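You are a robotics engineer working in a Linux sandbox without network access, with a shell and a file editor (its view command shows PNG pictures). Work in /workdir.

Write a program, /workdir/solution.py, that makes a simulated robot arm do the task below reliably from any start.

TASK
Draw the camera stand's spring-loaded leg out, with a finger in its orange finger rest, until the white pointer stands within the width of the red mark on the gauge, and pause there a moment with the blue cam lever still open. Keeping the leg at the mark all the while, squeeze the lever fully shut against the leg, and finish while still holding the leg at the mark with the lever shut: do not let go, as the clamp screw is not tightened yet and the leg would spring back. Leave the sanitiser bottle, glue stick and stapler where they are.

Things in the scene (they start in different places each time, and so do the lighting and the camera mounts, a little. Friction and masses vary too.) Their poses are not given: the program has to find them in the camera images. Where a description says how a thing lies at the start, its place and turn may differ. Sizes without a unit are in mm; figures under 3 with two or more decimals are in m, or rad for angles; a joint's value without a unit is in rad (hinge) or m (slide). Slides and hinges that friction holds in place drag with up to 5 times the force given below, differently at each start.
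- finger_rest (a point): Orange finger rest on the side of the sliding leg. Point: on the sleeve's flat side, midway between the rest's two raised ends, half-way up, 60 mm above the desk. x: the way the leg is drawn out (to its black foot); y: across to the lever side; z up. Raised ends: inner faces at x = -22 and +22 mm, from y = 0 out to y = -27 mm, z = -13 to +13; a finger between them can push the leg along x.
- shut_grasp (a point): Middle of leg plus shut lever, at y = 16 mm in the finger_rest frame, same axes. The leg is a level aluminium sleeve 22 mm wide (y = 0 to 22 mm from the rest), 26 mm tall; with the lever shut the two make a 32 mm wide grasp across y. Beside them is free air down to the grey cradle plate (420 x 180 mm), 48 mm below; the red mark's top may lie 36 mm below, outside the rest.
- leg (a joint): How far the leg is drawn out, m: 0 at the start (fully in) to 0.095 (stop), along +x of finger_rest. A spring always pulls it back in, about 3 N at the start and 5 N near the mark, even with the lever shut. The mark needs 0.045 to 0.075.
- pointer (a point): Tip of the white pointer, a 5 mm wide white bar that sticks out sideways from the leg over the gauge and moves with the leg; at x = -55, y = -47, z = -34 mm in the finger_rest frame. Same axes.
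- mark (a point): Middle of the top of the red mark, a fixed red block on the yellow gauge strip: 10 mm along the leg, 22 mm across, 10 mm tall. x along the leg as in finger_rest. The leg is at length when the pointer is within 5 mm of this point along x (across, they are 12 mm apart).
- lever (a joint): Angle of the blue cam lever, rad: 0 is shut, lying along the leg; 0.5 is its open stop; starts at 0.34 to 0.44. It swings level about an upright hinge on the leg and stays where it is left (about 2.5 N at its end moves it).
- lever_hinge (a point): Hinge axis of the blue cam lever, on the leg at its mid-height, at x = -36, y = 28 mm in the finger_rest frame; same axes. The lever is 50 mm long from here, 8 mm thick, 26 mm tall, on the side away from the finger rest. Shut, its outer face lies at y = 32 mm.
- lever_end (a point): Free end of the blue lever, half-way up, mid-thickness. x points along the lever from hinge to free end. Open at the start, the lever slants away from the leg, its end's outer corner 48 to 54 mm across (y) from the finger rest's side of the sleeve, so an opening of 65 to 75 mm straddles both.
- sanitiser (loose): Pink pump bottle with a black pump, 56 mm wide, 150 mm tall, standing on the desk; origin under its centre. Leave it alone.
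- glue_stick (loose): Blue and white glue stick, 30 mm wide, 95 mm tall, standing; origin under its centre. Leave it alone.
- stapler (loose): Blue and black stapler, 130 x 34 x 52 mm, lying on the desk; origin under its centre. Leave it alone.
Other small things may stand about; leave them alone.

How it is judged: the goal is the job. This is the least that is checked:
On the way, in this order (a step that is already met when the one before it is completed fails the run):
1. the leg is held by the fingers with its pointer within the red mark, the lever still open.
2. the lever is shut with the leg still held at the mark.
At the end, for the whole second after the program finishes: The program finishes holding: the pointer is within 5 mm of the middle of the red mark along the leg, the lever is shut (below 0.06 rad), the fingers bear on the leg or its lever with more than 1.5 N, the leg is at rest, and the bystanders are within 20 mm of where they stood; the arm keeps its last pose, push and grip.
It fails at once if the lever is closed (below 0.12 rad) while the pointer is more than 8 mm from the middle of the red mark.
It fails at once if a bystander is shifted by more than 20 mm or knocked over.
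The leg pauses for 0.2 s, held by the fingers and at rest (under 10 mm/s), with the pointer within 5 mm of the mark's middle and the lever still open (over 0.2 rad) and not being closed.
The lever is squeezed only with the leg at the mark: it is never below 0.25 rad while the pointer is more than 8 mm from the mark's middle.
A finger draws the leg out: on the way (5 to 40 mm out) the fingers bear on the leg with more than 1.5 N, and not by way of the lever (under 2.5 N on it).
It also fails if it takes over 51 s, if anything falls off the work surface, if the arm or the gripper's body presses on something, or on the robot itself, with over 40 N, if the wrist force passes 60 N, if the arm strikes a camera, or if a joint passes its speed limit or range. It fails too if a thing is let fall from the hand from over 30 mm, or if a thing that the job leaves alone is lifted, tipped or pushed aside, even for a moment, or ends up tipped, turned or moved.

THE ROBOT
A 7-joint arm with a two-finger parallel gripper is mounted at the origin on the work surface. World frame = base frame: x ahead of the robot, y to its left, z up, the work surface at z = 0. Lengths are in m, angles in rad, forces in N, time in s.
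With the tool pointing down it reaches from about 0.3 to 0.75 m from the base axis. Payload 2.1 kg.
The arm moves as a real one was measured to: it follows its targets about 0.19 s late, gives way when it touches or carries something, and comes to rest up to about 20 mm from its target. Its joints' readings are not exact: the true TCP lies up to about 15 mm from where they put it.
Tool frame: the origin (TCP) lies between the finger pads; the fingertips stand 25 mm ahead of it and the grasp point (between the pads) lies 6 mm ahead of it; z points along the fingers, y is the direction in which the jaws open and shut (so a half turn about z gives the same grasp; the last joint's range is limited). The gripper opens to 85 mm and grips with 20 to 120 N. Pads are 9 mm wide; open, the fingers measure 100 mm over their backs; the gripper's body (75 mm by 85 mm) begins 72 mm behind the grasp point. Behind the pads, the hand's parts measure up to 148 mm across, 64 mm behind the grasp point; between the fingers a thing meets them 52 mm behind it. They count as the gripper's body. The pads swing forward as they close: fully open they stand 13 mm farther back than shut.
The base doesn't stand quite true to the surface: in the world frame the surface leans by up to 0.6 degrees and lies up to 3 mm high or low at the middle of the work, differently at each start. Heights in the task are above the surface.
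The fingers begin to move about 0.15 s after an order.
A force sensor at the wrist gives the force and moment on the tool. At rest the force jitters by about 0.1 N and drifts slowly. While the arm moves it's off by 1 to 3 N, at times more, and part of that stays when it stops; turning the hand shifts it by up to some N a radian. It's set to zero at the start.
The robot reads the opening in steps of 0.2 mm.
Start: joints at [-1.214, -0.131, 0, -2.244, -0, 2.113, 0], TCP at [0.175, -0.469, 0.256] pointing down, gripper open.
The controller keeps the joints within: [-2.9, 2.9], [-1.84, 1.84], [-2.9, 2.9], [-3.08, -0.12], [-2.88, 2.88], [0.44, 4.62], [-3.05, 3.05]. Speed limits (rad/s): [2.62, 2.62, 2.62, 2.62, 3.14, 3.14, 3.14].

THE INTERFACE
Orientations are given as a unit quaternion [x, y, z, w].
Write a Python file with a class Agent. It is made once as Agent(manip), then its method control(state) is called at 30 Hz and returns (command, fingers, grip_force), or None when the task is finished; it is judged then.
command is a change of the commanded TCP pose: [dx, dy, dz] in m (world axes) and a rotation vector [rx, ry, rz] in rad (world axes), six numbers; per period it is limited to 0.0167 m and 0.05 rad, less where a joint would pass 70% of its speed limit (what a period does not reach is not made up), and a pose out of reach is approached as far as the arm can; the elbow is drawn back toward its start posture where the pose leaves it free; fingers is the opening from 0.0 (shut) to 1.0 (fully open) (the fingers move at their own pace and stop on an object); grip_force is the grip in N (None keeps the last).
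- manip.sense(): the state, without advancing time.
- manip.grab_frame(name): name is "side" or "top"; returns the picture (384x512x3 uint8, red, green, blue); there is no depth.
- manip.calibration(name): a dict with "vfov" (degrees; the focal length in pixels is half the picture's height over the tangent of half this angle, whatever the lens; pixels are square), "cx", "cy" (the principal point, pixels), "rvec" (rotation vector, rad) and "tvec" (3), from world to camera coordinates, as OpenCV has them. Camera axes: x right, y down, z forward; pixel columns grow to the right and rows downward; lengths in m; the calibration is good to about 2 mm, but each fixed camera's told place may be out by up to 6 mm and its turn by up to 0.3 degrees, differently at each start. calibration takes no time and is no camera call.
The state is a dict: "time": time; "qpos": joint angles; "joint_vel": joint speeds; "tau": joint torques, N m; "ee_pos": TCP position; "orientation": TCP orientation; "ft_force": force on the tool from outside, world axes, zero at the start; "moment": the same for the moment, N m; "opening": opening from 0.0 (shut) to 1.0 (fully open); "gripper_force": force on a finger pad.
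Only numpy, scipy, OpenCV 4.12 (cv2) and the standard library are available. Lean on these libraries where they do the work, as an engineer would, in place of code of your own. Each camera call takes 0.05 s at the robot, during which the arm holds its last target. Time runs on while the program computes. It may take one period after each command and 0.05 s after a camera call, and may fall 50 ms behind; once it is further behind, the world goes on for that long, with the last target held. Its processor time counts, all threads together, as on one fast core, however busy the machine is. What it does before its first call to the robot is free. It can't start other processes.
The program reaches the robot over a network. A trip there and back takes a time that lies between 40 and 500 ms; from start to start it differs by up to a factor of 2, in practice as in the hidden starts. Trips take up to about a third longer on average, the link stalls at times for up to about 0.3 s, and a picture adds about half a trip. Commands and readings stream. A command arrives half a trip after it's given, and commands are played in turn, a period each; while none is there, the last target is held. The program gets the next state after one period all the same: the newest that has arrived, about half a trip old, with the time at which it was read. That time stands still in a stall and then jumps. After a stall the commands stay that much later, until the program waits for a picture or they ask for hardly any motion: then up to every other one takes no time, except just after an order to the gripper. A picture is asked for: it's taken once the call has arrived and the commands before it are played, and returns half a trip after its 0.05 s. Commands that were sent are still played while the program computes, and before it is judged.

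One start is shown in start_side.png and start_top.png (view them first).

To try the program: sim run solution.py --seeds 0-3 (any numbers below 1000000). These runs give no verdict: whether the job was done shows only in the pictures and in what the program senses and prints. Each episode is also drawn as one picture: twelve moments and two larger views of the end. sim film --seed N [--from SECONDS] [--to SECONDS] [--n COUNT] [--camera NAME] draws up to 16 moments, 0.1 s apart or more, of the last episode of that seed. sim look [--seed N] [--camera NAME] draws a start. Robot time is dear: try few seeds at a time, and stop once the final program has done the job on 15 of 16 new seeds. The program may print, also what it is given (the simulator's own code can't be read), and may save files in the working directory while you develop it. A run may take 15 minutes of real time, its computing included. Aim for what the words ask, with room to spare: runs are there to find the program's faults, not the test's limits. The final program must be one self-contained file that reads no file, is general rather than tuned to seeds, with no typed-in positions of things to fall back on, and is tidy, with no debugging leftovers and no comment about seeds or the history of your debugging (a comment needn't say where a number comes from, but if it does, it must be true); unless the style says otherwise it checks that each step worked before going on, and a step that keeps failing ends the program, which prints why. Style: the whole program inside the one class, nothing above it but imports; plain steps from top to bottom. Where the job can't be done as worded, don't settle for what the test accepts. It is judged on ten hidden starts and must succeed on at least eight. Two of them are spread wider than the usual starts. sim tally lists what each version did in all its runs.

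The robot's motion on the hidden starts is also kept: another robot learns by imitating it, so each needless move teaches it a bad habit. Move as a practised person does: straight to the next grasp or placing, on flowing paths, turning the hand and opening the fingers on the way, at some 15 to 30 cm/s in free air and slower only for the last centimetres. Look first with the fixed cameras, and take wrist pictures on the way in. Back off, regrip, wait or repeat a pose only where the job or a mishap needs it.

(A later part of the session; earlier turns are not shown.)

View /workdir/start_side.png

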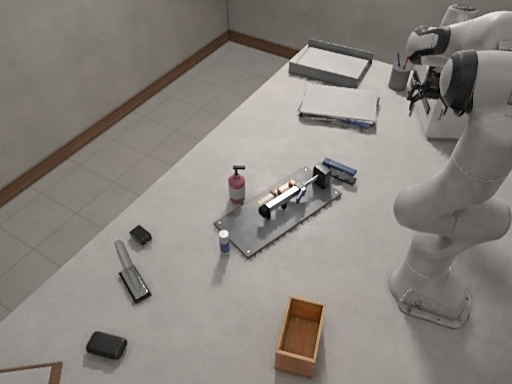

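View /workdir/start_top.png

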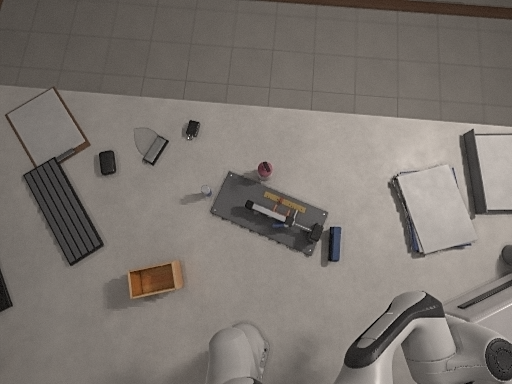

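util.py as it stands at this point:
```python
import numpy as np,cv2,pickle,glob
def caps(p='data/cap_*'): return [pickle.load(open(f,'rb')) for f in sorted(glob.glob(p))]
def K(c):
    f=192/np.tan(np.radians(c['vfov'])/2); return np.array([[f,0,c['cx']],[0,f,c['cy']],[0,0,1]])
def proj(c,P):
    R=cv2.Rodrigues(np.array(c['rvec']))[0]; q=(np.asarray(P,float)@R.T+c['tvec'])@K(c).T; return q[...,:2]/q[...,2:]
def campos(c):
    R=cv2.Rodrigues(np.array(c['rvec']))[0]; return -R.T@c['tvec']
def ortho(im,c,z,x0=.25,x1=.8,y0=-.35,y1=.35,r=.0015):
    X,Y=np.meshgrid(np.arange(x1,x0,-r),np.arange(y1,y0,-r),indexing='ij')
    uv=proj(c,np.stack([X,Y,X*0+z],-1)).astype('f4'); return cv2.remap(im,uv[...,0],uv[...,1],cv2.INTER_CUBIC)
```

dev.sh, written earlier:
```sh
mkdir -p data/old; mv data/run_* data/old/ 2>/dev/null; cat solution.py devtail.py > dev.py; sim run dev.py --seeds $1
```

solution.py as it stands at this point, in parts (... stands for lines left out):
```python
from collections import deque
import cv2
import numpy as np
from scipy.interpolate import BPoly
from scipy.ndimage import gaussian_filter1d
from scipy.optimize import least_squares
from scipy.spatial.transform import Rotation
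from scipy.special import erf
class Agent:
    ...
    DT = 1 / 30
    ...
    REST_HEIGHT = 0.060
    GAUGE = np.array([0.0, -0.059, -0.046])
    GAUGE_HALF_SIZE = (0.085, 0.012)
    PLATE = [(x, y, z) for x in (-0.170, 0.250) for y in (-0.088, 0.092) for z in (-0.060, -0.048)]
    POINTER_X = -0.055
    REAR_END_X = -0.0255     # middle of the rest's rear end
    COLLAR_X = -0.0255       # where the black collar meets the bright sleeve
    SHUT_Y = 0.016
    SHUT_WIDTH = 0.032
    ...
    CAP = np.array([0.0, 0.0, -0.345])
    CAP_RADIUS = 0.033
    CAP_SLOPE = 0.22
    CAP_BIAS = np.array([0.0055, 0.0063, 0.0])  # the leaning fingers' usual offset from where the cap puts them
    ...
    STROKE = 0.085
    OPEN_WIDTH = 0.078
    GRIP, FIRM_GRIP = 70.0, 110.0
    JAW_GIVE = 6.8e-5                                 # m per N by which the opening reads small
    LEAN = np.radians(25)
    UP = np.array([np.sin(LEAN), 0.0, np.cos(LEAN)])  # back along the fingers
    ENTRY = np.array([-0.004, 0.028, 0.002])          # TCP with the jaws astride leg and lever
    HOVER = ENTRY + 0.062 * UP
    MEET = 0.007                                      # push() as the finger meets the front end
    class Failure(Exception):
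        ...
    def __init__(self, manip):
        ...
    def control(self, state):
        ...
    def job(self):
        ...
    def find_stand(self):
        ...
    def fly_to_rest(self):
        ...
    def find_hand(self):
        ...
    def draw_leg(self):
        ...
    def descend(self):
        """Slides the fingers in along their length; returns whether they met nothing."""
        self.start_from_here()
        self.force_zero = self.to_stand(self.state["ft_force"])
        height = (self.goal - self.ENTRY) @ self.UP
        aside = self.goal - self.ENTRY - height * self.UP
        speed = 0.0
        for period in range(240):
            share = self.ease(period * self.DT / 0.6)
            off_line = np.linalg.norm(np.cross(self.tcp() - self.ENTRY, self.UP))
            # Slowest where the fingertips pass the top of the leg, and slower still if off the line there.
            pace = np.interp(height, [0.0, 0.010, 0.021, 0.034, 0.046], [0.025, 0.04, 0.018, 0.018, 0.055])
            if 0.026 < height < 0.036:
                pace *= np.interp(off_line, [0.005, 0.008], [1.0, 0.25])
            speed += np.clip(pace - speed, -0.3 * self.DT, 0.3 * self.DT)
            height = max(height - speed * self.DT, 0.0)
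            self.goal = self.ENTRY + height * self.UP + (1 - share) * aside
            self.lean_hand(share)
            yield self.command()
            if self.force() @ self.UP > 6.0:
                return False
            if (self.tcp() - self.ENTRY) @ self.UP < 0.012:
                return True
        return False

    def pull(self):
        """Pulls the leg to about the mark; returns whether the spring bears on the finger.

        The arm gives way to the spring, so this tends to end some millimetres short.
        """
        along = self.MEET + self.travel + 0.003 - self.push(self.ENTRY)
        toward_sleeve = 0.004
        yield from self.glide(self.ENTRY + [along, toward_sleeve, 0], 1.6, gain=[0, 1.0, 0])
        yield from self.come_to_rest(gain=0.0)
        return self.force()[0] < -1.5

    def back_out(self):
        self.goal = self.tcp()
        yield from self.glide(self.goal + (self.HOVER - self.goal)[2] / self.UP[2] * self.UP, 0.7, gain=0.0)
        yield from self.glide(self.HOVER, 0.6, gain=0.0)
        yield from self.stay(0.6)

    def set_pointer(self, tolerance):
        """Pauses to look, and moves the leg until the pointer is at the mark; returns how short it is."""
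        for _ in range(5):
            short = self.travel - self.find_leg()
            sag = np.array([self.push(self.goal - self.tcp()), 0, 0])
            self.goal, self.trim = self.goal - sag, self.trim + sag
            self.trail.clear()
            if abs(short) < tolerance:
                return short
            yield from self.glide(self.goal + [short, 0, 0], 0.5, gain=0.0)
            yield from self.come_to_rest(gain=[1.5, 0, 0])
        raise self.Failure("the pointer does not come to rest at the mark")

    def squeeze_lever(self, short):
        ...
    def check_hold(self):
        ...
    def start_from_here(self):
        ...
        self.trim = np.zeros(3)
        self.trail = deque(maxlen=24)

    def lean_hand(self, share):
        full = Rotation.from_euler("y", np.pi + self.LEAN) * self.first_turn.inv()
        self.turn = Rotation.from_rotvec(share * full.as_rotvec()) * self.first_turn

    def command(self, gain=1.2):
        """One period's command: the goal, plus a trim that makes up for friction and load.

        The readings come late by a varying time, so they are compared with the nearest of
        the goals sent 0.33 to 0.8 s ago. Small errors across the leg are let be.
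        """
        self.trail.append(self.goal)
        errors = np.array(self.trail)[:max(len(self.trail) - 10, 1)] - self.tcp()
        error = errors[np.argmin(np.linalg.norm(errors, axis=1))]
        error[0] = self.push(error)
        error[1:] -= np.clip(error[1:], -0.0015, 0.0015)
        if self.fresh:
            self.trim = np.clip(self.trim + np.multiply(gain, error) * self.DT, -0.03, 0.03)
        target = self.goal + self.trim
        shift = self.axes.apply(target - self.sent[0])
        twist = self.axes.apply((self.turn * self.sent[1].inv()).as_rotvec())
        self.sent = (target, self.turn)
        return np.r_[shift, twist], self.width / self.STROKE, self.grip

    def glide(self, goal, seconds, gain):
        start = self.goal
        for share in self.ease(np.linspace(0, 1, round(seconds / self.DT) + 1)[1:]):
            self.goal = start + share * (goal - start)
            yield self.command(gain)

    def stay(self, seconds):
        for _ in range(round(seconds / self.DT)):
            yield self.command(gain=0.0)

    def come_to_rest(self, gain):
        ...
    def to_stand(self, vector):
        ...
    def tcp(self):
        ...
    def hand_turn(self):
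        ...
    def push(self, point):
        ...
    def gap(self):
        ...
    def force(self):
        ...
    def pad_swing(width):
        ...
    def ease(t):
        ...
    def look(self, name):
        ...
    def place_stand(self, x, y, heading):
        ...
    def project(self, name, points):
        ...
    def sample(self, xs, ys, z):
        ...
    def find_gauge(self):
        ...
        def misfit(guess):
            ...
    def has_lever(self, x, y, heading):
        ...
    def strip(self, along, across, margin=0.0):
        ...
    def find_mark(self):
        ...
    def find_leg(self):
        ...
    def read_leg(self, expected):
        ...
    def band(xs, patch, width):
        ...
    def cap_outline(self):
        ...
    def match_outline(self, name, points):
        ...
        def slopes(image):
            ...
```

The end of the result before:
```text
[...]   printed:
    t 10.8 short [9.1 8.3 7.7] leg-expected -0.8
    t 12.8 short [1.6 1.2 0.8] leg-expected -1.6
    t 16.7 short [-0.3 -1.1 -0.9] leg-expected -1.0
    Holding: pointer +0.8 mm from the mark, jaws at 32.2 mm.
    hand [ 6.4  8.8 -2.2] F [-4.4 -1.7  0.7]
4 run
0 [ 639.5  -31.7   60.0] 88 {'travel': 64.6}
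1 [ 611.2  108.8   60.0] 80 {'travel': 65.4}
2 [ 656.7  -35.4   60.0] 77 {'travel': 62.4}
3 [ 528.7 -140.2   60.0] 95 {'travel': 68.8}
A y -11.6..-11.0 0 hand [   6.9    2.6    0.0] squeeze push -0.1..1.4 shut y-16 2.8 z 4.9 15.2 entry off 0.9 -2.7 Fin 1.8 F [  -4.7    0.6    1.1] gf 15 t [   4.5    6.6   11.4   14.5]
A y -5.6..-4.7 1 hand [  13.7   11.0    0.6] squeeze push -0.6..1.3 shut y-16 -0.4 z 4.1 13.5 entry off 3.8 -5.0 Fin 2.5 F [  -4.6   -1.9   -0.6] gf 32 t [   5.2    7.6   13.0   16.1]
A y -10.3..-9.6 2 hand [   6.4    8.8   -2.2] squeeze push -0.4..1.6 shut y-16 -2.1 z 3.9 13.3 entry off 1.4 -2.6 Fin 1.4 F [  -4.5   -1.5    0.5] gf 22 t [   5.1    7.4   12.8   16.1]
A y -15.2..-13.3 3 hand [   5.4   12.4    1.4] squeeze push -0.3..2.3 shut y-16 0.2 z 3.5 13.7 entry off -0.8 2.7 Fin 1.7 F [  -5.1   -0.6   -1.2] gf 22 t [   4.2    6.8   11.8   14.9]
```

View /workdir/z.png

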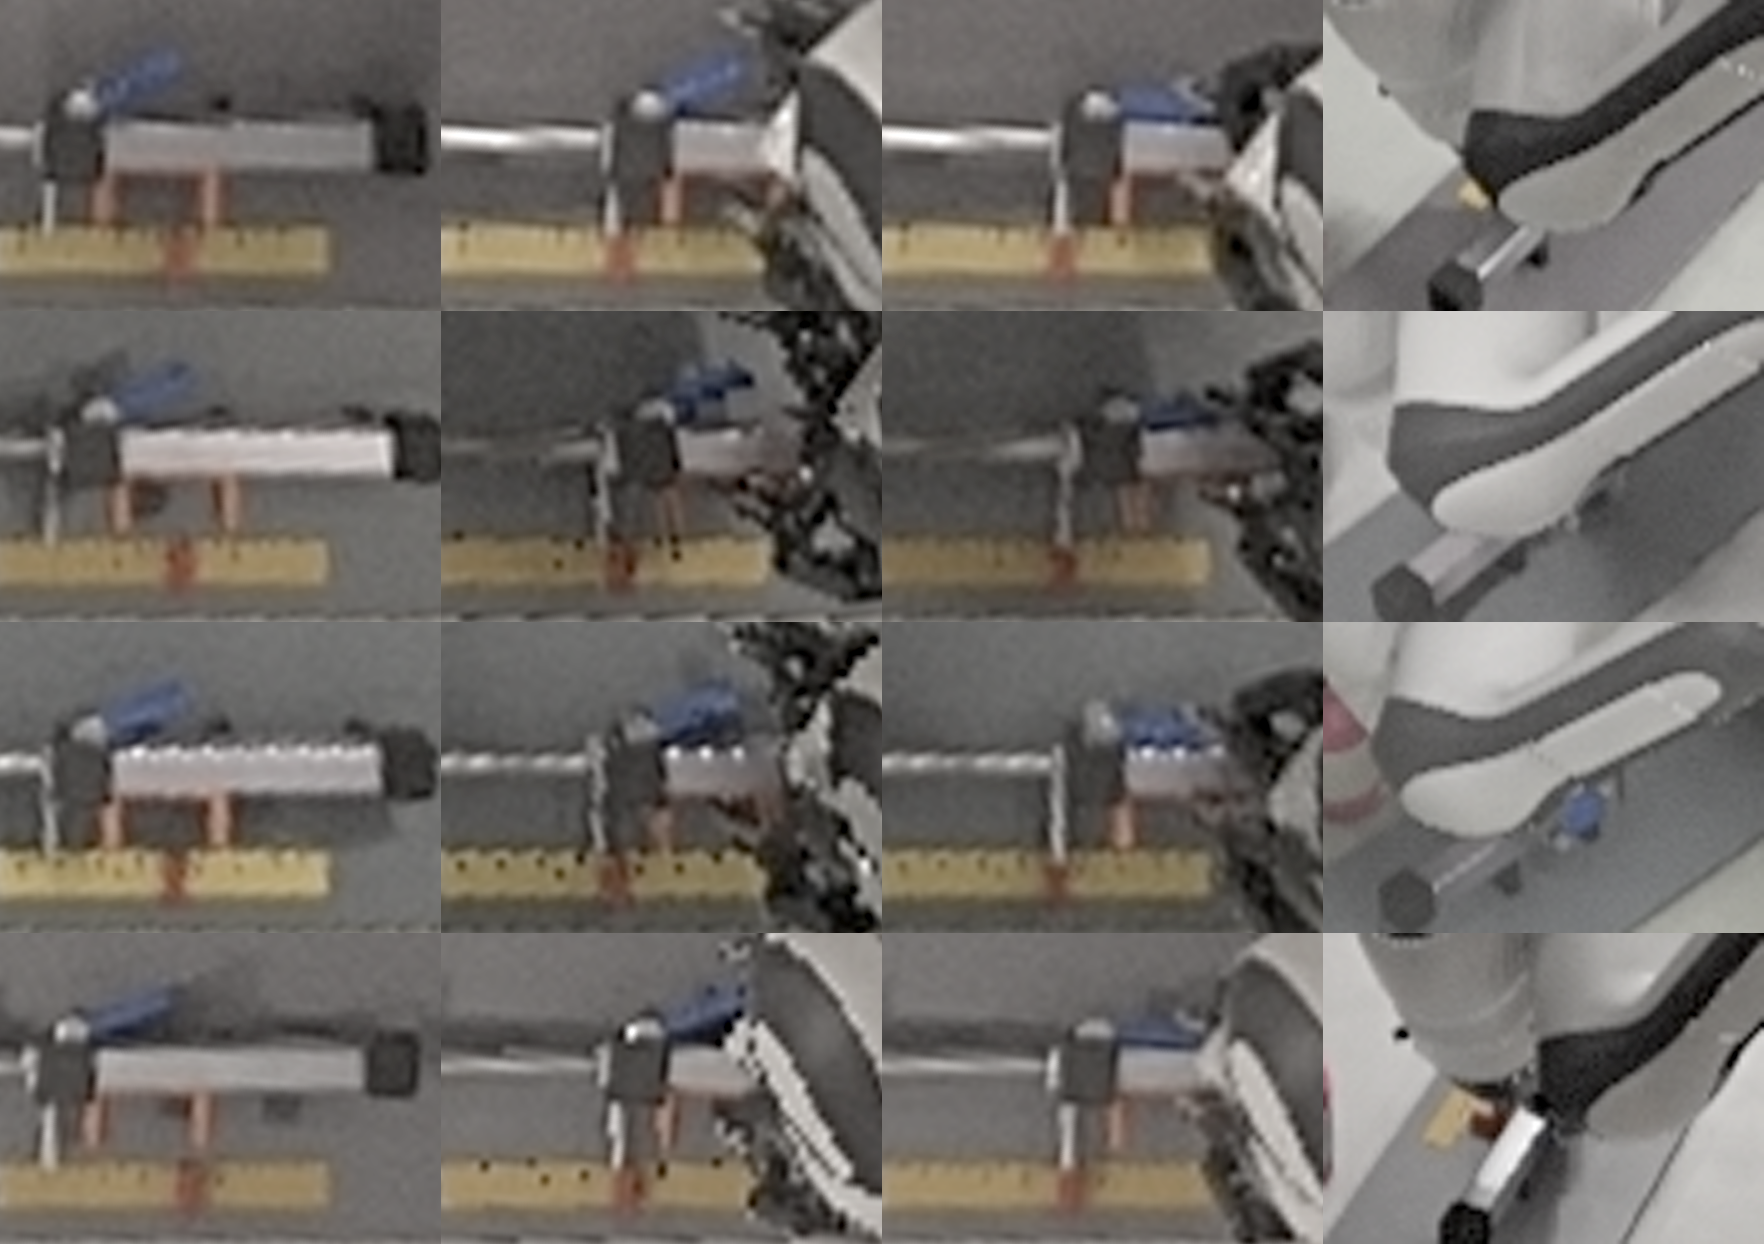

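```bash
cd /workdir; cat > a12.py <<'E'
from util import *
import sys
np.set_printoptions(precision=1,suppress=True,linewidth=220,formatter={'float':'{:6.1f}'.format})
d=caps('data/old/run*')[-1]
for l in d['log'][150:420:4]: print('%5.2f'%l['time'],l['ref']*1e3,(l['tcp']-l['ref'])*1e3,l['trim']*1e3,l['f'],l['qpos']*10)
print()
for d in caps('data/old/run*')[3:]+caps('data/run*'):
  L=d['log']
  try:
    i=next(i for i,l in enumerate(L) if l['ph'][:4]=='draw' and l['ref'][2]<.0021 and l['ref'][0]>0)
    j=next(j for j,l in enumerate(L) if j>i and l['ph'][:3]=='squ')
  except StopIteration: continue
  k=next(k for k,l in enumerate(L) if l['ph'][:4] in('draw','ente'))
  off=lambda l:(l['tcp']-l['ref']-l['trim'])[1]*1e3
  print(d['pose'][0][:2]*1e3,'%.0f'%np.degrees(d['pose'][1]),'y offset hover %.1f entry %.1f draw %.1f; trim %.1f err %.1f'%(0,off(L[i]),off(L[j-1]),L[i]['trim'][1]*1e3,(L[j-1]['tcp']-L[j-1]['ref'])[1]*1e3),L[j]['qpos'])
E
python3 a12.py
```

```text
 6.53 [   6.1   27.8   27.5] [  -0.3   -0.2   -1.0] [  -4.1    0.1   -0.0] [   3.5    5.8   11.2] [ -16.5   -4.2   18.9  -24.9   -0.7   26.6   15.7]
 6.67 [   8.6   27.8   32.9] [  -2.8   -0.4   -6.6] [  -4.1    0.1   -0.0] [   4.5    9.0   16.3] [ -16.5   -4.2   18.9  -24.9   -0.5   26.6   15.6]
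 6.80 [  12.6   27.8   41.3] [  -6.7   -0.5  -15.2] [  -4.1    0.1   -0.0] [   5.7   10.7   18.9] [ -16.5   -4.2   18.9  -24.9   -0.4   26.6   15.4]
 6.92 [  16.6   27.8   50.0] [ -10.8   -0.6  -24.1] [  -4.1    0.1   -0.0] [   6.4   13.9   24.3] [ -16.5   -4.2   19.0  -24.9   -0.3   26.6   15.3]
 7.08 [  19.6   27.8   56.4] [ -13.9   -0.8  -29.4] [  -4.1    0.1   -0.0] [   0.2    1.2   -0.1] [ -16.5   -4.2   18.9  -24.9   -0.2   26.6   15.3]
 7.21 [  20.5   27.8   58.2] [ -14.4   -2.2  -28.7] [  -4.1    0.1   -0.0] [  -0.2   -0.1   -0.8] [ -16.3   -4.3   18.7  -24.9   -0.2   26.6   15.3]
 7.34 [  20.8   27.8   58.2] [ -12.8   -6.0  -21.3] [  -4.1    0.1   -0.0] [   1.0    0.5    0.4] [ -15.9   -4.3   18.4  -24.9   -0.2   26.6   15.3]
 7.43 [  21.3   27.9   58.2] [ -11.2   -7.3  -15.3] [  -4.1    0.1   -0.0] [  -0.0    0.6   -0.7] [ -15.5   -4.3   18.0  -24.9   -0.2   26.5   15.3]
 7.59 [  21.9   28.0   58.2] [  -8.1   -7.8   -6.6] [  -4.1    0.1   -0.0] [   0.6    0.5   -0.6] [ -14.9   -4.3   17.5  -24.9   -0.2   26.3   15.3]
 7.74 [  22.2   28.0   58.2] [  -6.0   -8.2   -3.1] [  -4.1    0.1   -0.0] [   0.3    0.0   -0.5] [ -14.7   -4.3   17.3  -24.9   -0.2   26.2   15.3]
 7.88 [  22.2   28.0   58.2] [  -5.7   -8.1   -2.8] [  -4.1    0.1   -0.0] [   0.2    0.3   -0.4] [ -14.7   -4.3   17.3  -24.9   -0.2   26.2   15.3]
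 8.01 [  22.2   28.0   58.2] [  -5.8   -8.0   -2.8] [  -4.1    0.1   -0.0] [   0.3    0.0   -0.2] [ -14.7   -4.3   17.3  -24.9   -0.2   26.2   15.3]
 8.14 [  22.2   28.0   58.2] [  -5.6   -8.0   -2.8] [  -4.1    0.1   -0.0] [   0.2   -0.3   -0.3] [ -14.6   -4.3   17.3  -24.9   -0.2   26.2   15.3]
 8.27 [  22.2   28.0   58.2] [  -5.2   -8.0   -2.8] [  -4.1    0.1   -0.0] [   0.4    0.2   -0.3] [ -14.6   -4.3   17.3  -24.9   -0.2   26.1   15.3]
 8.38 [  25.0   23.9   55.1] [   0.1    0.0    0.3] [  -0.0    0.0    0.0] [   0.0    0.0    0.0] [ -14.6   -4.3   17.3  -24.9   -0.2   26.1   15.3]
 8.52 [  22.6   24.5   51.1] [   2.6   -0.5    4.3] [  -0.0    0.0    0.0] [  -0.1   -0.1    0.0] [ -14.6   -4.3   17.3  -24.9   -0.2   26.1   15.3]
 8.60 [  18.5   25.6   44.9] [   6.6   -1.6   10.5] [  -0.0    0.0    0.0] [  -0.0    0.1   -0.0] [ -14.6   -4.3   17.3  -24.9   -0.2   26.1   15.3]
 8.81 [  14.4   26.9   39.2] [  10.6   -3.0   16.2] [  -0.0    0.0    0.0] [  -0.0    0.1    0.1] [ -14.6   -4.3   17.3  -24.9   -0.2   26.1   15.3]
 8.92 [  11.7   27.9   35.3] [  13.4   -3.9   20.2] [  -0.0    0.0    0.0] [  -0.1    0.1   -0.1] [ -14.6   -4.3   17.3  -24.9   -0.2   26.1   15.3]
 9.07 [  10.4   28.0   32.8] [  14.5   -3.9   22.6] [   0.0    0.0    0.0] [   0.5    0.2    0.1] [ -14.6   -4.3   17.3  -24.9   -0.2   26.1   15.3]
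 9.20 [   9.3   28.0   30.6] [  13.6   -1.9   21.5] [   0.1   -0.0    0.0] [   0.0   -0.7   -0.2] [ -14.8   -4.3   17.5  -24.9   -0.2   26.1   15.3]
 9.34 [   8.3   28.0   28.4] [  11.3    2.2   16.7] [  -0.1   -0.3    0.0] [   0.4   -0.9   -0.5] [ -15.2   -4.3   17.8  -24.9   -0.1   26.1   15.3]
 9.45 [   7.4   28.0   26.4] [   9.3    5.2   14.1] [  -0.2   -1.0    0.0] [  -0.5   -0.4   -0.5] [ -15.5   -4.4   18.0  -24.9   -0.0   26.1   15.2]
 9.57 [   6.7   28.0   24.8] [   7.7    6.9   12.6] [  -0.5   -1.9    0.0] [   0.1    0.3   -0.0] [ -15.7   -4.4   18.2  -24.9    0.0   26.1   15.1]
 9.72 [   5.6   28.0   22.7] [   7.7    7.5   12.2] [  -0.7   -2.9    0.0] [   0.1   -0.2    0.4] [ -15.8   -4.5   18.3  -24.8    0.2   26.1   15.0]
 9.88 [   4.6   28.0   20.5] [   8.4    7.7   12.2] [  -1.1   -3.8    0.0] [   0.2    0.5   -0.5] [ -15.9   -4.6   18.4  -24.8    0.3   26.1   15.0]
10.02 [   3.4   28.0   17.9] [   8.9    7.7   12.6] [  -1.6   -4.8    0.0] [  -0.2   -0.1   -0.6] [ -16.1   -4.6   18.5  -24.8    0.4   26.1   14.9]
10.13 [   1.9   28.0   14.6] [   9.5    7.3   14.5] [  -2.1   -5.8    0.0] [  -0.5   -0.1    0.0] [ -16.2   -4.7   18.6  -24.7    0.5   26.2   14.8]
10.24 [  -0.1   28.0   10.3] [  10.6    6.5   17.4] [  -2.5   -6.7   -0.0] [  -0.1    0.2   -0.0] [ -16.3   -4.7   18.7  -24.7    0.5   26.2   14.8]
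10.39 [  -2.1   28.0    6.0] [  11.2    5.4   19.4] [  -2.8   -7.3   -0.0] [   0.0    0.2   -0.3] [ -16.4   -4.8   18.9  -24.7    0.7   26.2   14.7]
10.53 [  -3.8   28.0    2.4] [  11.3    4.4   20.5] [  -3.1   -7.9   -0.0] [  -0.3   -0.3    0.4] [ -16.6   -4.9   19.0  -24.6    0.8   26.3   14.6]
10.68 [  -4.0   28.0    2.0] [   9.7    3.3   17.9] [  -3.4   -8.2   -0.0] [   0.1   -0.4   -0.3] [ -16.8   -5.0   19.2  -24.6    0.9   26.4   14.5]
10.81 [  -4.0   28.0    2.0] [   7.7    2.3   14.1] [  -3.5   -8.4   -0.0] [  -0.2   -0.4   -0.1] [ -17.0   -5.1   19.4  -24.6    1.1   26.5   14.4]
10.95 [  -3.9   28.0    2.0] [   4.7    1.4    9.8] [  -3.6   -8.4   -0.0] [   0.3   -0.8    0.4] [ -17.2   -5.2   19.6  -24.5    1.2   26.6   14.3]
11.07 [  -1.6   28.1    2.0] [   0.3    1.0    6.4] [  -3.6   -8.4   -0.0] [  -0.4   -0.9    0.6] [ -17.4   -5.3   19.7  -24.5    1.3   26.6   14.2]
11.22 [   3.3   28.4    2.0] [  -6.5    0.7    4.0] [  -3.6   -8.4   -0.0] [  -0.0    0.1   -0.4] [ -17.5   -5.4   19.8  -24.5    1.4   26.7   14.1]
11.35 [  10.2   28.7    2.0] [ -14.0   -0.3    3.8] [  -3.6   -8.4   -0.0] [  -0.3   -0.5   -0.1] [ -17.5   -5.5   19.8  -24.4    1.5   26.7   14.0]
11.40 [  18.6   29.1    2.0] [ -22.5   -1.1    3.9] [  -3.6   -8.4   -0.0] [  -0.0   -0.2    0.0] [ -17.5   -5.5   19.8  -24.4    1.5   26.7   14.0]
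11.61 [  28.0   29.6    2.0] [ -31.6   -2.2    3.7] [  -3.6   -8.4   -0.0] [  -0.1   -0.3    0.1] [ -17.5   -5.5   19.9  -24.4    1.6   26.7   14.0]
11.73 [  37.8   30.1    2.0] [ -39.6   -3.3    3.4] [  -3.6   -8.4   -0.0] [  -0.9    0.0    0.1] [ -17.5   -5.5   19.9  -24.4    1.7   26.7   14.0]
11.87 [  47.5   30.6    2.0] [ -47.4   -4.2    3.0] [  -3.6   -8.4   -0.0] [  -3.3    1.9    2.6] [ -17.4   -5.6   19.9  -24.4    1.7   26.7   14.0]
11.97 [  56.5   31.1    2.0] [ -54.6   -5.1    3.0] [  -3.6   -8.3   -0.0] [  -4.5    2.7    1.5] [ -17.3   -5.6   19.8  -24.4    1.8   26.7   14.0]
12.14 [  64.2   31.5    2.0] [ -53.4   -7.5    2.9] [  -3.6   -8.0   -0.0] [  -4.4   -1.7   -0.3] [ -17.1   -5.7   19.8  -24.4    1.9   26.7   14.0]
12.25 [  70.2   31.8    2.0] [ -50.6  -10.6    3.4] [  -3.6   -7.3   -0.0] [  -3.2    0.2   -0.2] [ -16.8   -5.7   19.7  -24.4    1.9   26.7   14.0]
12.38 [  73.8   32.0    2.0] [ -40.4  -12.7    2.7] [  -3.6   -6.2   -0.0] [   0.8   -0.4   -0.5] [ -16.5   -5.7   19.7  -24.4    2.0   26.6   14.2]
12.52 [  74.7   32.0    2.0] [ -24.6  -13.2    1.6] [  -3.6   -5.2   -0.0] [  -1.0   -0.9    0.5] [ -16.2   -5.7   19.7  -24.4    2.1   26.5   14.4]
12.62 [  74.7   32.0    2.0] [ -15.8  -13.1    1.5] [  -3.6   -5.2   -0.0] [   0.1    0.3    0.9] [ -16.0   -5.7   19.7  -24.4    2.1   26.4   14.5]
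12.79 [  74.7   32.0    2.0] [  -7.6  -12.2    1.9] [  -3.6   -5.2   -0.0] [   0.9   -0.5    0.3] [ -15.7   -5.7   19.6  -24.4    2.1   26.3   14.6]
12.94 [  74.7   32.0    2.0] [  -3.3  -10.9    2.1] [  -3.6   -5.2   -0.0] [   0.4    0.1    0.1] [ -15.6   -5.7   19.6  -24.5    2.1   26.3   14.7]
13.07 [  74.7   32.0    2.0] [  -1.5   -9.7    2.1] [  -3.6   -5.2   -0.0] [   0.5   -0.2   -0.6] [ -15.5   -5.7   19.5  -24.5    2.1   26.3   14.7]
13.22 [  74.0   22.9    5.4] [  -0.7    0.1   -1.4] [  -3.6   -5.2   -0.0] [   0.2   -0.2   -0.0] [ -15.5   -5.7   19.5  -24.5    2.1   26.3   14.7]
13.35 [  78.4   22.9   14.7] [  -5.6    0.2  -10.6] [  -3.6   -5.2   -0.0] [   0.1   -0.0   -0.2] [ -15.5   -5.7   19.5  -24.5    2.1   26.3   14.7]
13.48 [  85.1   22.9   29.2] [ -12.4    0.2  -25.0] [  -3.6   -5.2   -0.0] [   0.1    0.0   -0.4] [ -15.5   -5.7   19.5  -24.5    2.2   26.3   14.7]
13.60 [  92.1   22.9   44.1] [ -19.4    0.2  -39.9] [  -3.6   -5.2   -0.0] [  -0.3    0.1   -0.1] [ -15.5   -5.7   19.5  -24.5    2.2   26.3   14.7]
13.74 [  97.3   22.9   55.2] [ -24.2   -1.6  -49.2] [  -3.6   -5.2   -0.0] [  -0.8    0.0   -1.1] [ -15.4   -5.7   19.5  -24.5    2.2   26.2   14.7]
13.88 [  98.0   22.9   58.2] [ -24.2   -3.1  -43.8] [  -3.6   -5.2   -0.0] [  -1.5    0.4   -0.6] [ -15.2   -5.7   19.2  -24.4    2.2   25.9   14.7]
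14.01 [  84.2   23.9   58.2] [  -6.1   -5.6  -30.7] [  -3.6   -5.2   -0.0] [  -0.3   -1.1   -0.3] [ -14.6   -5.7   18.6  -24.3    2.2   25.6   14.7]
14.12 [  60.4   25.4   58.2] [  24.0   -8.9  -17.6] [  -3.6   -5.2   -0.0] [  -0.2   -1.1   -1.1] [ -14.0   -5.7   18.1  -24.3    2.1   25.2   14.8]
14.27 [  36.6   27.0   58.2] [  54.8  -11.3   -5.4] [  -3.6   -5.2   -0.0] [   0.7   -1.2    0.9] [ -13.5   -5.7   17.6  -24.2    2.0   24.9   14.9]
14.40 [  22.9   28.0   58.2] [  70.9  -12.6   -0.4] [  -3.6   -5.2   -0.0] [   0.7   -0.4   -0.5] [ -13.2   -5.7   17.4  -24.2    1.9   24.8   15.0]
14.53 [  22.2   28.0   58.2] [  64.6  -12.4    2.0] [  -3.6   -5.2   -0.0] [   0.8    0.9   -0.8] [ -13.3   -5.7   17.3  -24.2    1.8   24.8   15.0]
14.64 [  22.2   28.0   58.2] [  48.9   -9.9    3.7] [  -3.6   -5.2   -0.0] [  -0.7    1.6   -0.3] [ -13.5   -5.6   17.3  -24.2    1.6   24.8   15.0]
14.80 [  22.2   28.0   58.2] [  19.2   -5.7    4.7] [  -3.6   -5.2   -0.0] [  -0.2    0.2   -1.5] [ -14.1   -5.5   17.2  -24.3    1.4   24.9   14.7]
14.92 [  22.2   28.0   58.2] [   0.6   -3.4    5.2] [  -3.6   -5.2   -0.0] [  -0.8    0.1    0.6] [ -14.5   -5.4   17.2  -24.3    1.3   25.0   14.4]
15.08 [   2.4   14.0   63.1] [   0.1    0.0    0.3] [  -0.0    0.0    0.0] [   0.0    0.0    0.0] [ -14.7   -5.3   17.2  -24.3    1.2   25.1   14.4]
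15.20 [   2.7   15.7   57.8] [   0.8   -2.0    5.6] [  -0.1    0.0    0.0] [   1.4    0.5   -0.5] [ -14.7   -5.2   17.2  -24.3    1.1   25.1   14.4]
15.34 [   4.9   19.8   48.7] [  -1.3   -6.2   14.8] [  -0.3    0.0    0.0] [   1.3    0.4   -0.6] [ -14.7   -5.2   17.2  -24.3    1.1   25.1   14.4]
15.44 [   8.1   24.4   40.3] [  -4.6  -10.7   23.4] [  -0.4    0.0    0.0] [   1.5    0.2   -0.5] [ -14.7   -5.2   17.2  -24.3    1.1   25.1   14.4]

[ 519.1   31.2] 114 y offset hover 0.0 entry 0.3 draw -6.8; trim 0.3 err -3.3 [  -1.5   -0.5    1.9   -2.5    0.1    2.7    1.5]
[ 516.3   18.7] 110 y offset hover 0.0 entry -1.8 draw -4.7; trim 0.1 err -4.5 [  -1.6   -0.6    1.9   -2.5    0.2    2.7    1.5]
[ 599.5  -19.1] 92 y offset hover 0.0 entry -1.3 draw -3.0; trim -0.1 err -3.1 [   0.3    0.5   -0.1   -2.0   -0.6    2.3    2.2]
[ 509.8   33.7] 69 y offset hover 0.0 entry -6.5 draw 0.1; trim 4.9 err 5.1 [   0.4    0.4   -0.0   -2.0   -0.4    2.1    2.6]
[ 522.1   -3.9] 68 y offset hover 0.0 entry -7.0 draw -0.5; trim 6.0 err 5.6 [   0.3    0.4   -0.0   -2.1   -0.4    2.2    2.5]
[ 598.8 -136.5] 98 y offset hover 0.0 entry 3.8 draw -3.7; trim -2.1 err -5.9 [   0.1    0.4   -0.1   -2.1   -0.7    2.5    2.0]
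[ 534.0 -138.9] 83 y offset hover 0.0 entry 2.0 draw 0.4; trim -1.0 err -0.6 [   0.0    0.3   -0.1   -2.2   -0.7    2.4    2.2]
[ 647.8  -24.7] 90 y offset hover 0.0 entry 0.3 draw -0.9; trim -1.0 err -1.9 [   0.3    0.6   -0.2   -1.8   -0.5    2.3    2.1]
[ 639.5  -31.7] 88 y offset hover 0.0 entry -4.2 draw -7.3; trim 2.9 err -4.2 [   0.3    0.5   -0.1   -1.9   -0.5    2.3    2.2]
[ 611.2  108.8] 80 y offset hover 0.0 entry -7.6 draw -2.3; trim 5.8 err 1.9 [   0.5    0.6   -0.1   -1.7   -0.3    2.1    2.4]
[ 656.7  -35.4] 77 y offset hover 0.0 entry -4.7 draw -5.7; trim 2.1 err -3.2 [   0.3    0.7   -0.1   -1.6   -0.4    2.1    2.2]
[ 528.7 -140.2] 95 y offset hover 0.0 entry 6.2 draw -5.8; trim -4.3 err -8.1 [   0.1    0.3   -0.1   -2.3   -0.8    2.5    2.2]
```

```bash
cd /workdir; python3 - <<'E'
s=open('solution.py').read()
def rep(a,b):
    global s
    assert s.count(a)==1,a
    s=s.replace(a,b)
rep('''        The arm gives way to the spring, so this tends to end some millimetres short.
        """
        along = self.MEET + self.travel + 0.003 - self.push(self.ENTRY)
        toward_sleeve = 0.004
        yield from self.glide(self.ENTRY + [along, toward_sleeve, 0], 1.6, gain=[0, 1.0, 0])
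''','''        The arm gives way to the spring, so this tends to end some millimetres short. It also
        tends to stray outward, so the finger is steered toward the sleeve as it sets off.
        """
        self.goal, self.trim = self.goal + self.trim, np.zeros(3)
        along = self.MEET + self.travel - self.push(self.ENTRY)
        yield from self.glide(self.ENTRY + [along, 0.006, 0], [1.6, 0.5, 0.5])
''')
rep('''    def glide(self, goal, seconds, gain):
        start = self.goal
        for share in self.ease(np.linspace(0, 1, round(seconds / self.DT) + 1)[1:]):
            self.goal = start + share * (goal - start)
            yield self.command(gain)
''','''    def glide(self, goal, seconds):
        """Eases over to the goal in the given time, which may differ by axis."""
        start = self.goal
        for period in range(1, round(np.max(seconds) / self.DT) + 1):
            self.goal = start + self.ease(np.divide(period * self.DT, seconds)) * (goal - start)
            yield self.command(gain=0.0)
''')
s=s.replace("0.7, gain=0.0)","0.7)").replace("0.6, gain=0.0)","0.6)").replace("0.5, gain=0.0)","0.5)")
rep("def command(self, gain=1.2)","def command(self, gain)");rep("yield self.command()","yield self.command(gain=1.2)")
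open('solution.py','w').write(s)
E
mv data/run_* data/old; cat solution.py devtail.py inj.py > dev.py; sim run dev.py --seeds 14 | grep -v drawn;  python3 show.py; bash dev.sh 30 | grep -v drawn; python3 show.py; bash dev.sh 0-1 | grep -v drawn; python3 show.py
```

```text
seed 14: ran (21.9 s, 0.12 s of it while the program computed)
  peaks (forces smoothed over 0.04 s; joint_speed as a share of its limit): {'wrist_N': 27.92, 'joint_speed': 0.66}
  printed:
    inject [-0.024, 0, 0]
    descend False tcp [29.7 27.8 26.7] F [3.2 2.8 5.9]
    descend True tcp [24.8 29.4 11.8] F [ 0.3 -0.8  0.4]
    t 13.7 short [2.1 2.9 1.3] leg-expected 10.4
    t 15.1 short [ 0.6  1.2 -0.6] leg-expected 9.8
    t 19.4 short [-0.2  0.6 -1.2] leg-expected 9.6
    Holding: pointer +0.3 mm from the mark, jaws at 31.4 mm.
    hand [-3.  12.2 -4.2] F [-5.2  3.6  7.5]
1 run
0 [ 516.3   18.7   60.0] 110 {'travel': 63.8}
A y -10.9..-8.5 0 hand [  -3.0   12.2   -4.2] squeeze push -1.9..0.1 shut y-16 6.1 z 6.6 17.0 entry off -0.1 -0.8 Fin 28.8 F [  -5.4    3.7    7.5] gf 13 t [   4.6   10.5   15.1   18.7]
seed 30: ran (18.27 s, 0.18 s of it while the program computed)
  peaks (forces smoothed over 0.04 s; joint_speed as a share of its limit): {'wrist_N': 7.72, 'joint_speed': 0.47}
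  printed:
    t 10.2 short [13.8 14.2 12. ] leg-expected 2.2
    t 11.9 short [1.2 1.2 1. ] leg-expected 2.0
    t 15.7 short [ 0.8 -0.  -0.4] leg-expected 1.2
    Holding: pointer -0.1 mm from the mark, jaws at 32.5 mm.
    hand [ 5.3 12.8  2.3] F [-4.9 -2.5 -3.2]
1 run
0 [ 528.7 -140.2   60.0] 95 {'travel': 68.8}
A y -13.3..-11.8 0 hand [   5.3   12.8    2.3] squeeze push -0.5..2.4 shut y-16 0.8 z 3.0 13.5 entry off -1.1 2.6 Fin 1.8 F [  -4.9   -2.1   -2.7] gf 18 t [   4.3    6.9   11.9   15.0]
seed 0: ran (16.08 s, 0.12 s of it while the program computed)
  peaks (forces smoothed over 0.04 s; joint_speed as a share of its limit): {'wrist_N': 6.06, 'joint_speed': 0.49}
  printed:
    t 8.9 short [13.4 12.6 13.8] leg-expected -1.4
    t 10.5 short [0.5 0.7 0.7] leg-expected -1.4
    t 13.9 short [ 0.2 -0.6  0.4] leg-expected -1.8
    Holding: pointer +0.0 mm from the mark, jaws at 32.2 mm.
    hand [ 9.1  2.6 -5. ] F [-4.8 -1.5  1. ]
seed 1: ran (16.67 s, 0.09 s of it while the program computed)
  peaks (forces smoothed over 0.04 s; joint_speed as a share of its limit): {'wrist_N': 9.16, 'joint_speed': 0.63}
  printed:
    t 9.2 short [15.2 14.4 15. ] leg-expected -3.4
    t 10.7 short [0.5 0.3 1.1] leg-expected -3.2
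    t 14.6 short [0.9 0.7 1.1] leg-expected -3.8
    Holding: pointer -0.9 mm from the mark, jaws at 31.5 mm.
    hand [14.3  7.2 -7.7] F [-3.8  3.2  5.8]
2 run
0 [ 593.0 -122.3   60.0] 64 {'travel': 69.0}
1 [ 519.1   31.2   60.0] 114 {'travel': 53.8}
A y -6.8..-6.3 0 hand [   9.1    2.6   -5.0] squeeze push -0.6..1.0 shut y-16 -3.4 z 4.9 14.3 entry off 1.6 -2.3 Fin 1.7 F [  -4.8   -1.6    1.0] gf 24 t [   4.0    6.0   10.5   13.5]
A y -14.3..-13.9 1 hand [  14.3    7.2   -7.7] squeeze push -3.4..1.3 shut y-16 0.8 z 3.3 13.5 entry off 1.2 0.4 Fin 1.6 F [  -3.9    2.3    4.6] gf 18 t [   4.1    6.5   10.7   14.1]
```

```bash
cd /workdir; python3 - <<'E'
from util import *
np.set_printoptions(precision=1,suppress=True,linewidth=220,formatter={'float':'{:6.1f}'.format})
for d in [caps('data/run*')[-1],caps('data/old/run*')[-1]]:
  S=[l for l in d['log'] if l['ph'][:3] in('squ','che')]
  for l in S[::4]:
    e=(l['tcp']-l['ref'])*1e3;p=(l['tcp']-S[0]['ref'])*1e3
    print('%5.2f'%l['time'],'push %5.1f'%(p[0]-p[2]*.466),e,l['trim']*1e3,l['f'],'%.1f %.1f %.1f'%(l['w']*1e3,l['opening']*85,l['gripper_force']))
  print()
E
```

```text
10.66 push  -0.0 [   0.6   -9.2    1.3] [  10.6    0.0    0.0] [  -4.6   -0.3   -0.1] 78.0 78.0 1.8
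10.81 push   0.0 [   0.5   -8.9    1.0] [  10.6    0.0    0.0] [  -4.8   -0.1   -0.3] 77.2 78.0 1.8
10.92 push   0.0 [   0.2   -8.3    0.4] [  10.5    0.0    0.0] [  -4.8   -0.3   -0.4] 75.5 78.0 1.8
11.05 push  -0.1 [  -0.4   -7.4   -0.5] [  10.6    0.0    0.0] [  -4.3   -0.6   -0.4] 72.9 78.0 1.6
11.21 push  -0.3 [  -1.1   -6.3   -1.3] [  10.6    0.0    0.0] [  -4.3   -2.8    0.1] 69.8 77.0 1.7
11.34 push  -0.6 [  -1.6   -5.7   -1.8] [  10.7    0.0    0.0] [  -3.9   -3.2   -0.6] 66.0 75.2 1.7
11.47 push  -0.7 [  -1.9   -5.4   -2.2] [  10.9    0.0    0.0] [  -4.9   -3.1   -1.0] 61.9 73.1 1.8
11.61 push  -0.7 [  -2.0   -5.3   -2.2] [  11.0    0.0    0.0] [  -4.0   -2.3   -0.5] 57.5 69.5 1.7
11.72 push  -0.7 [  -2.2   -4.5   -2.5] [  11.2    0.0    0.0] [  -4.8    1.5    4.2] 53.0 66.5 5.7
11.82 push  -1.8 [  -3.5   -1.6   -2.7] [  11.5    0.0    0.0] [  -4.0    2.2    3.8] 48.8 63.4 5.3
11.95 push  -3.0 [  -4.4    0.4   -2.3] [  12.1    0.0    0.0] [  -4.6    2.2    5.9] 47.6 59.2 7.1
12.13 push  -3.1 [  -3.9   -1.0   -0.9] [  12.8    0.0    0.0] [  -4.9   -0.2   -0.4] 47.2 53.3 12.3
12.27 push  -2.7 [  -3.1   -2.4   -0.1] [  13.5    0.0    0.0] [  -4.5   -1.0   -2.2] 46.5 49.1 11.1
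12.40 push  -2.3 [  -2.7   -2.3   -0.1] [  14.0    0.0    0.0] [  -5.1   -1.5   -1.8] 44.8 47.9 11.1
12.54 push  -1.6 [  -2.4   -1.5   -0.6] [  14.5    0.0    0.0] [  -4.7   -0.9   -0.6] 41.8 47.2 10.7
12.63 push  -1.1 [  -2.1   -0.4   -1.0] [  14.8    0.0    0.0] [  -4.6   -0.9   -0.4] 38.0 47.0 10.4
12.79 push  -0.3 [  -1.3    0.1   -1.1] [  15.0    0.0    0.0] [  -5.3   -1.3   -1.8] 34.5 45.1 10.9
12.90 push   0.2 [  -0.7    0.2   -0.9] [  15.1    0.0    0.0] [  -4.9   -1.8   -1.6] 31.7 43.0 9.5
13.07 push   0.9 [   0.2   -0.8   -0.2] [  15.0    0.0    0.0] [  -4.9   -1.8   -3.7] 29.5 38.3 9.5
13.18 push   1.3 [   0.6   -0.3   -0.1] [  14.9    0.0    0.0] [  -3.7    3.7    6.8] 28.3 35.2 18.3
13.33 push   1.0 [   0.4    0.8    0.1] [  14.8    0.0    0.0] [  -5.0    2.2    3.8] 0.0 32.7 18.1
13.44 push   0.7 [   0.2    1.5    0.1] [  14.7    0.0    0.0] [  -4.5    4.1    6.1] 0.0 31.0 19.8
13.57 push   0.7 [   0.2    1.4    0.3] [  14.7    0.0    0.0] [  -4.4    3.1    5.4] 0.0 29.6 34.5
13.72 push   0.6 [   0.2    1.2    0.4] [  14.7    0.0    0.0] [  -4.8    1.2    7.8] 0.0 27.7 58.2
13.86 push   0.6 [   0.3    0.8    0.7] [  14.7    0.0    0.0] [  -3.9    1.5    2.7] 0.0 26.8 69.7
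14.01 push   0.4 [   0.1    0.8    0.6] [  14.7    0.0    0.0] [  -4.1    2.1    4.0] 0.0 26.8 69.7
14.08 push   0.3 [   0.0    0.8    0.6] [  14.8    0.0    0.0] [  -3.9    2.3    4.6] 0.0 26.8 69.7

11.88 push  -0.0 [   0.4   -8.1    1.0] [  14.8    0.0    0.0] [  -5.1   -0.5    0.0] 78.0 78.0 2.2
12.02 push  -0.0 [   0.3   -7.8    0.7] [  14.8    0.0    0.0] [  -5.3   -0.7   -0.2] 77.2 78.0 2.2
12.18 push  -0.0 [  -0.1   -7.2    0.0] [  14.8    0.0    0.0] [  -5.1   -0.6   -0.1] 75.5 78.0 2.2
12.28 push   0.0 [  -0.5   -6.2   -0.9] [  14.8    0.0    0.0] [  -5.0   -0.7    0.0] 72.9 78.0 2.2
12.44 push  -0.3 [  -1.4   -5.0   -1.9] [  14.8    0.0    0.0] [  -4.6   -0.7   -0.3] 69.8 78.0 1.9
12.59 push  -0.5 [  -2.1   -3.8   -2.9] [  14.9    0.0    0.0] [  -4.9   -3.5   -0.1] 66.0 77.0 2.2
12.70 push  -0.5 [  -2.5   -2.9   -3.5] [  15.1    0.0    0.0] [  -4.8   -4.2    0.1] 61.9 75.6 2.1
12.86 push  -0.4 [  -2.6   -2.8   -3.7] [  15.2    0.0    0.0] [  -5.0   -3.9    0.4] 57.5 72.6 2.2
12.99 push  -0.3 [  -2.6   -2.6   -3.8] [  15.3    0.0    0.0] [  -5.3   -4.1   -0.1] 53.0 69.5 2.3
13.09 push  -0.1 [  -2.6   -2.2   -4.0] [  15.4    0.0    0.0] [  -4.5   -3.0   -0.3] 48.5 67.2 2.1
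13.24 push   0.3 [  -2.2   -2.2   -3.8] [  15.5    0.0    0.0] [  -5.6   -2.9   -0.2] 44.1 63.2 2.4
13.38 push   0.1 [  -2.4    1.1   -3.5] [  15.5    0.0    0.0] [  -3.6    3.6    4.0] 40.0 58.3 6.1
13.48 push   0.0 [  -2.5    3.6   -3.4] [  15.7    0.0    0.0] [  -3.8    3.6    4.1] 36.2 55.0 7.5
13.66 push   0.5 [  -1.7    4.6   -2.6] [  15.7    0.0    0.0] [  -4.1   -2.0    1.8] 33.1 49.1 15.2
13.78 push   0.9 [  -1.1    4.2   -2.0] [  15.7    0.0    0.0] [  -4.8   -1.9   -3.2] 30.5 45.6 15.9
13.93 push   1.3 [  -0.4    3.2   -1.2] [  15.7    0.0    0.0] [  -5.1   -5.4   -4.3] 28.8 40.6 15.6
14.06 push   1.8 [   0.4    2.0   -0.5] [  15.5    0.0    0.0] [  -5.1   -4.7   -4.5] 28.0 36.9 13.7
14.19 push   2.4 [   1.2    0.6   -0.1] [  15.3    0.0    0.0] [  -5.2   -0.9   -0.1] 0.0 33.6 15.2
14.32 push   2.1 [   1.0    1.4    0.1] [  15.1    0.0    0.0] [  -4.5    2.0    3.5] 0.0 31.2 20.9
14.45 push   2.0 [   1.1    1.2    0.3] [  14.9    0.0    0.0] [  -4.8    1.2    2.9] 0.0 29.8 38.8
14.57 push   2.0 [   1.1    1.1    0.4] [  14.7    0.0    0.0] [  -4.8   -0.0    0.3] 0.0 29.1 47.4
14.72 push   2.1 [   1.3    0.7    0.6] [  14.5    0.0    0.0] [  -4.9   -0.4   -0.6] 0.0 27.7 69.6
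14.86 push   2.0 [   1.2    0.8    0.6] [  14.3    0.0    0.0] [  -4.8   -1.2   -2.3] 0.0 27.7 69.5
14.95 push   2.0 [   1.2    0.8    0.6] [  14.1    0.0    0.0] [  -4.8   -1.6   -2.4] 0.0 27.7 69.5
```

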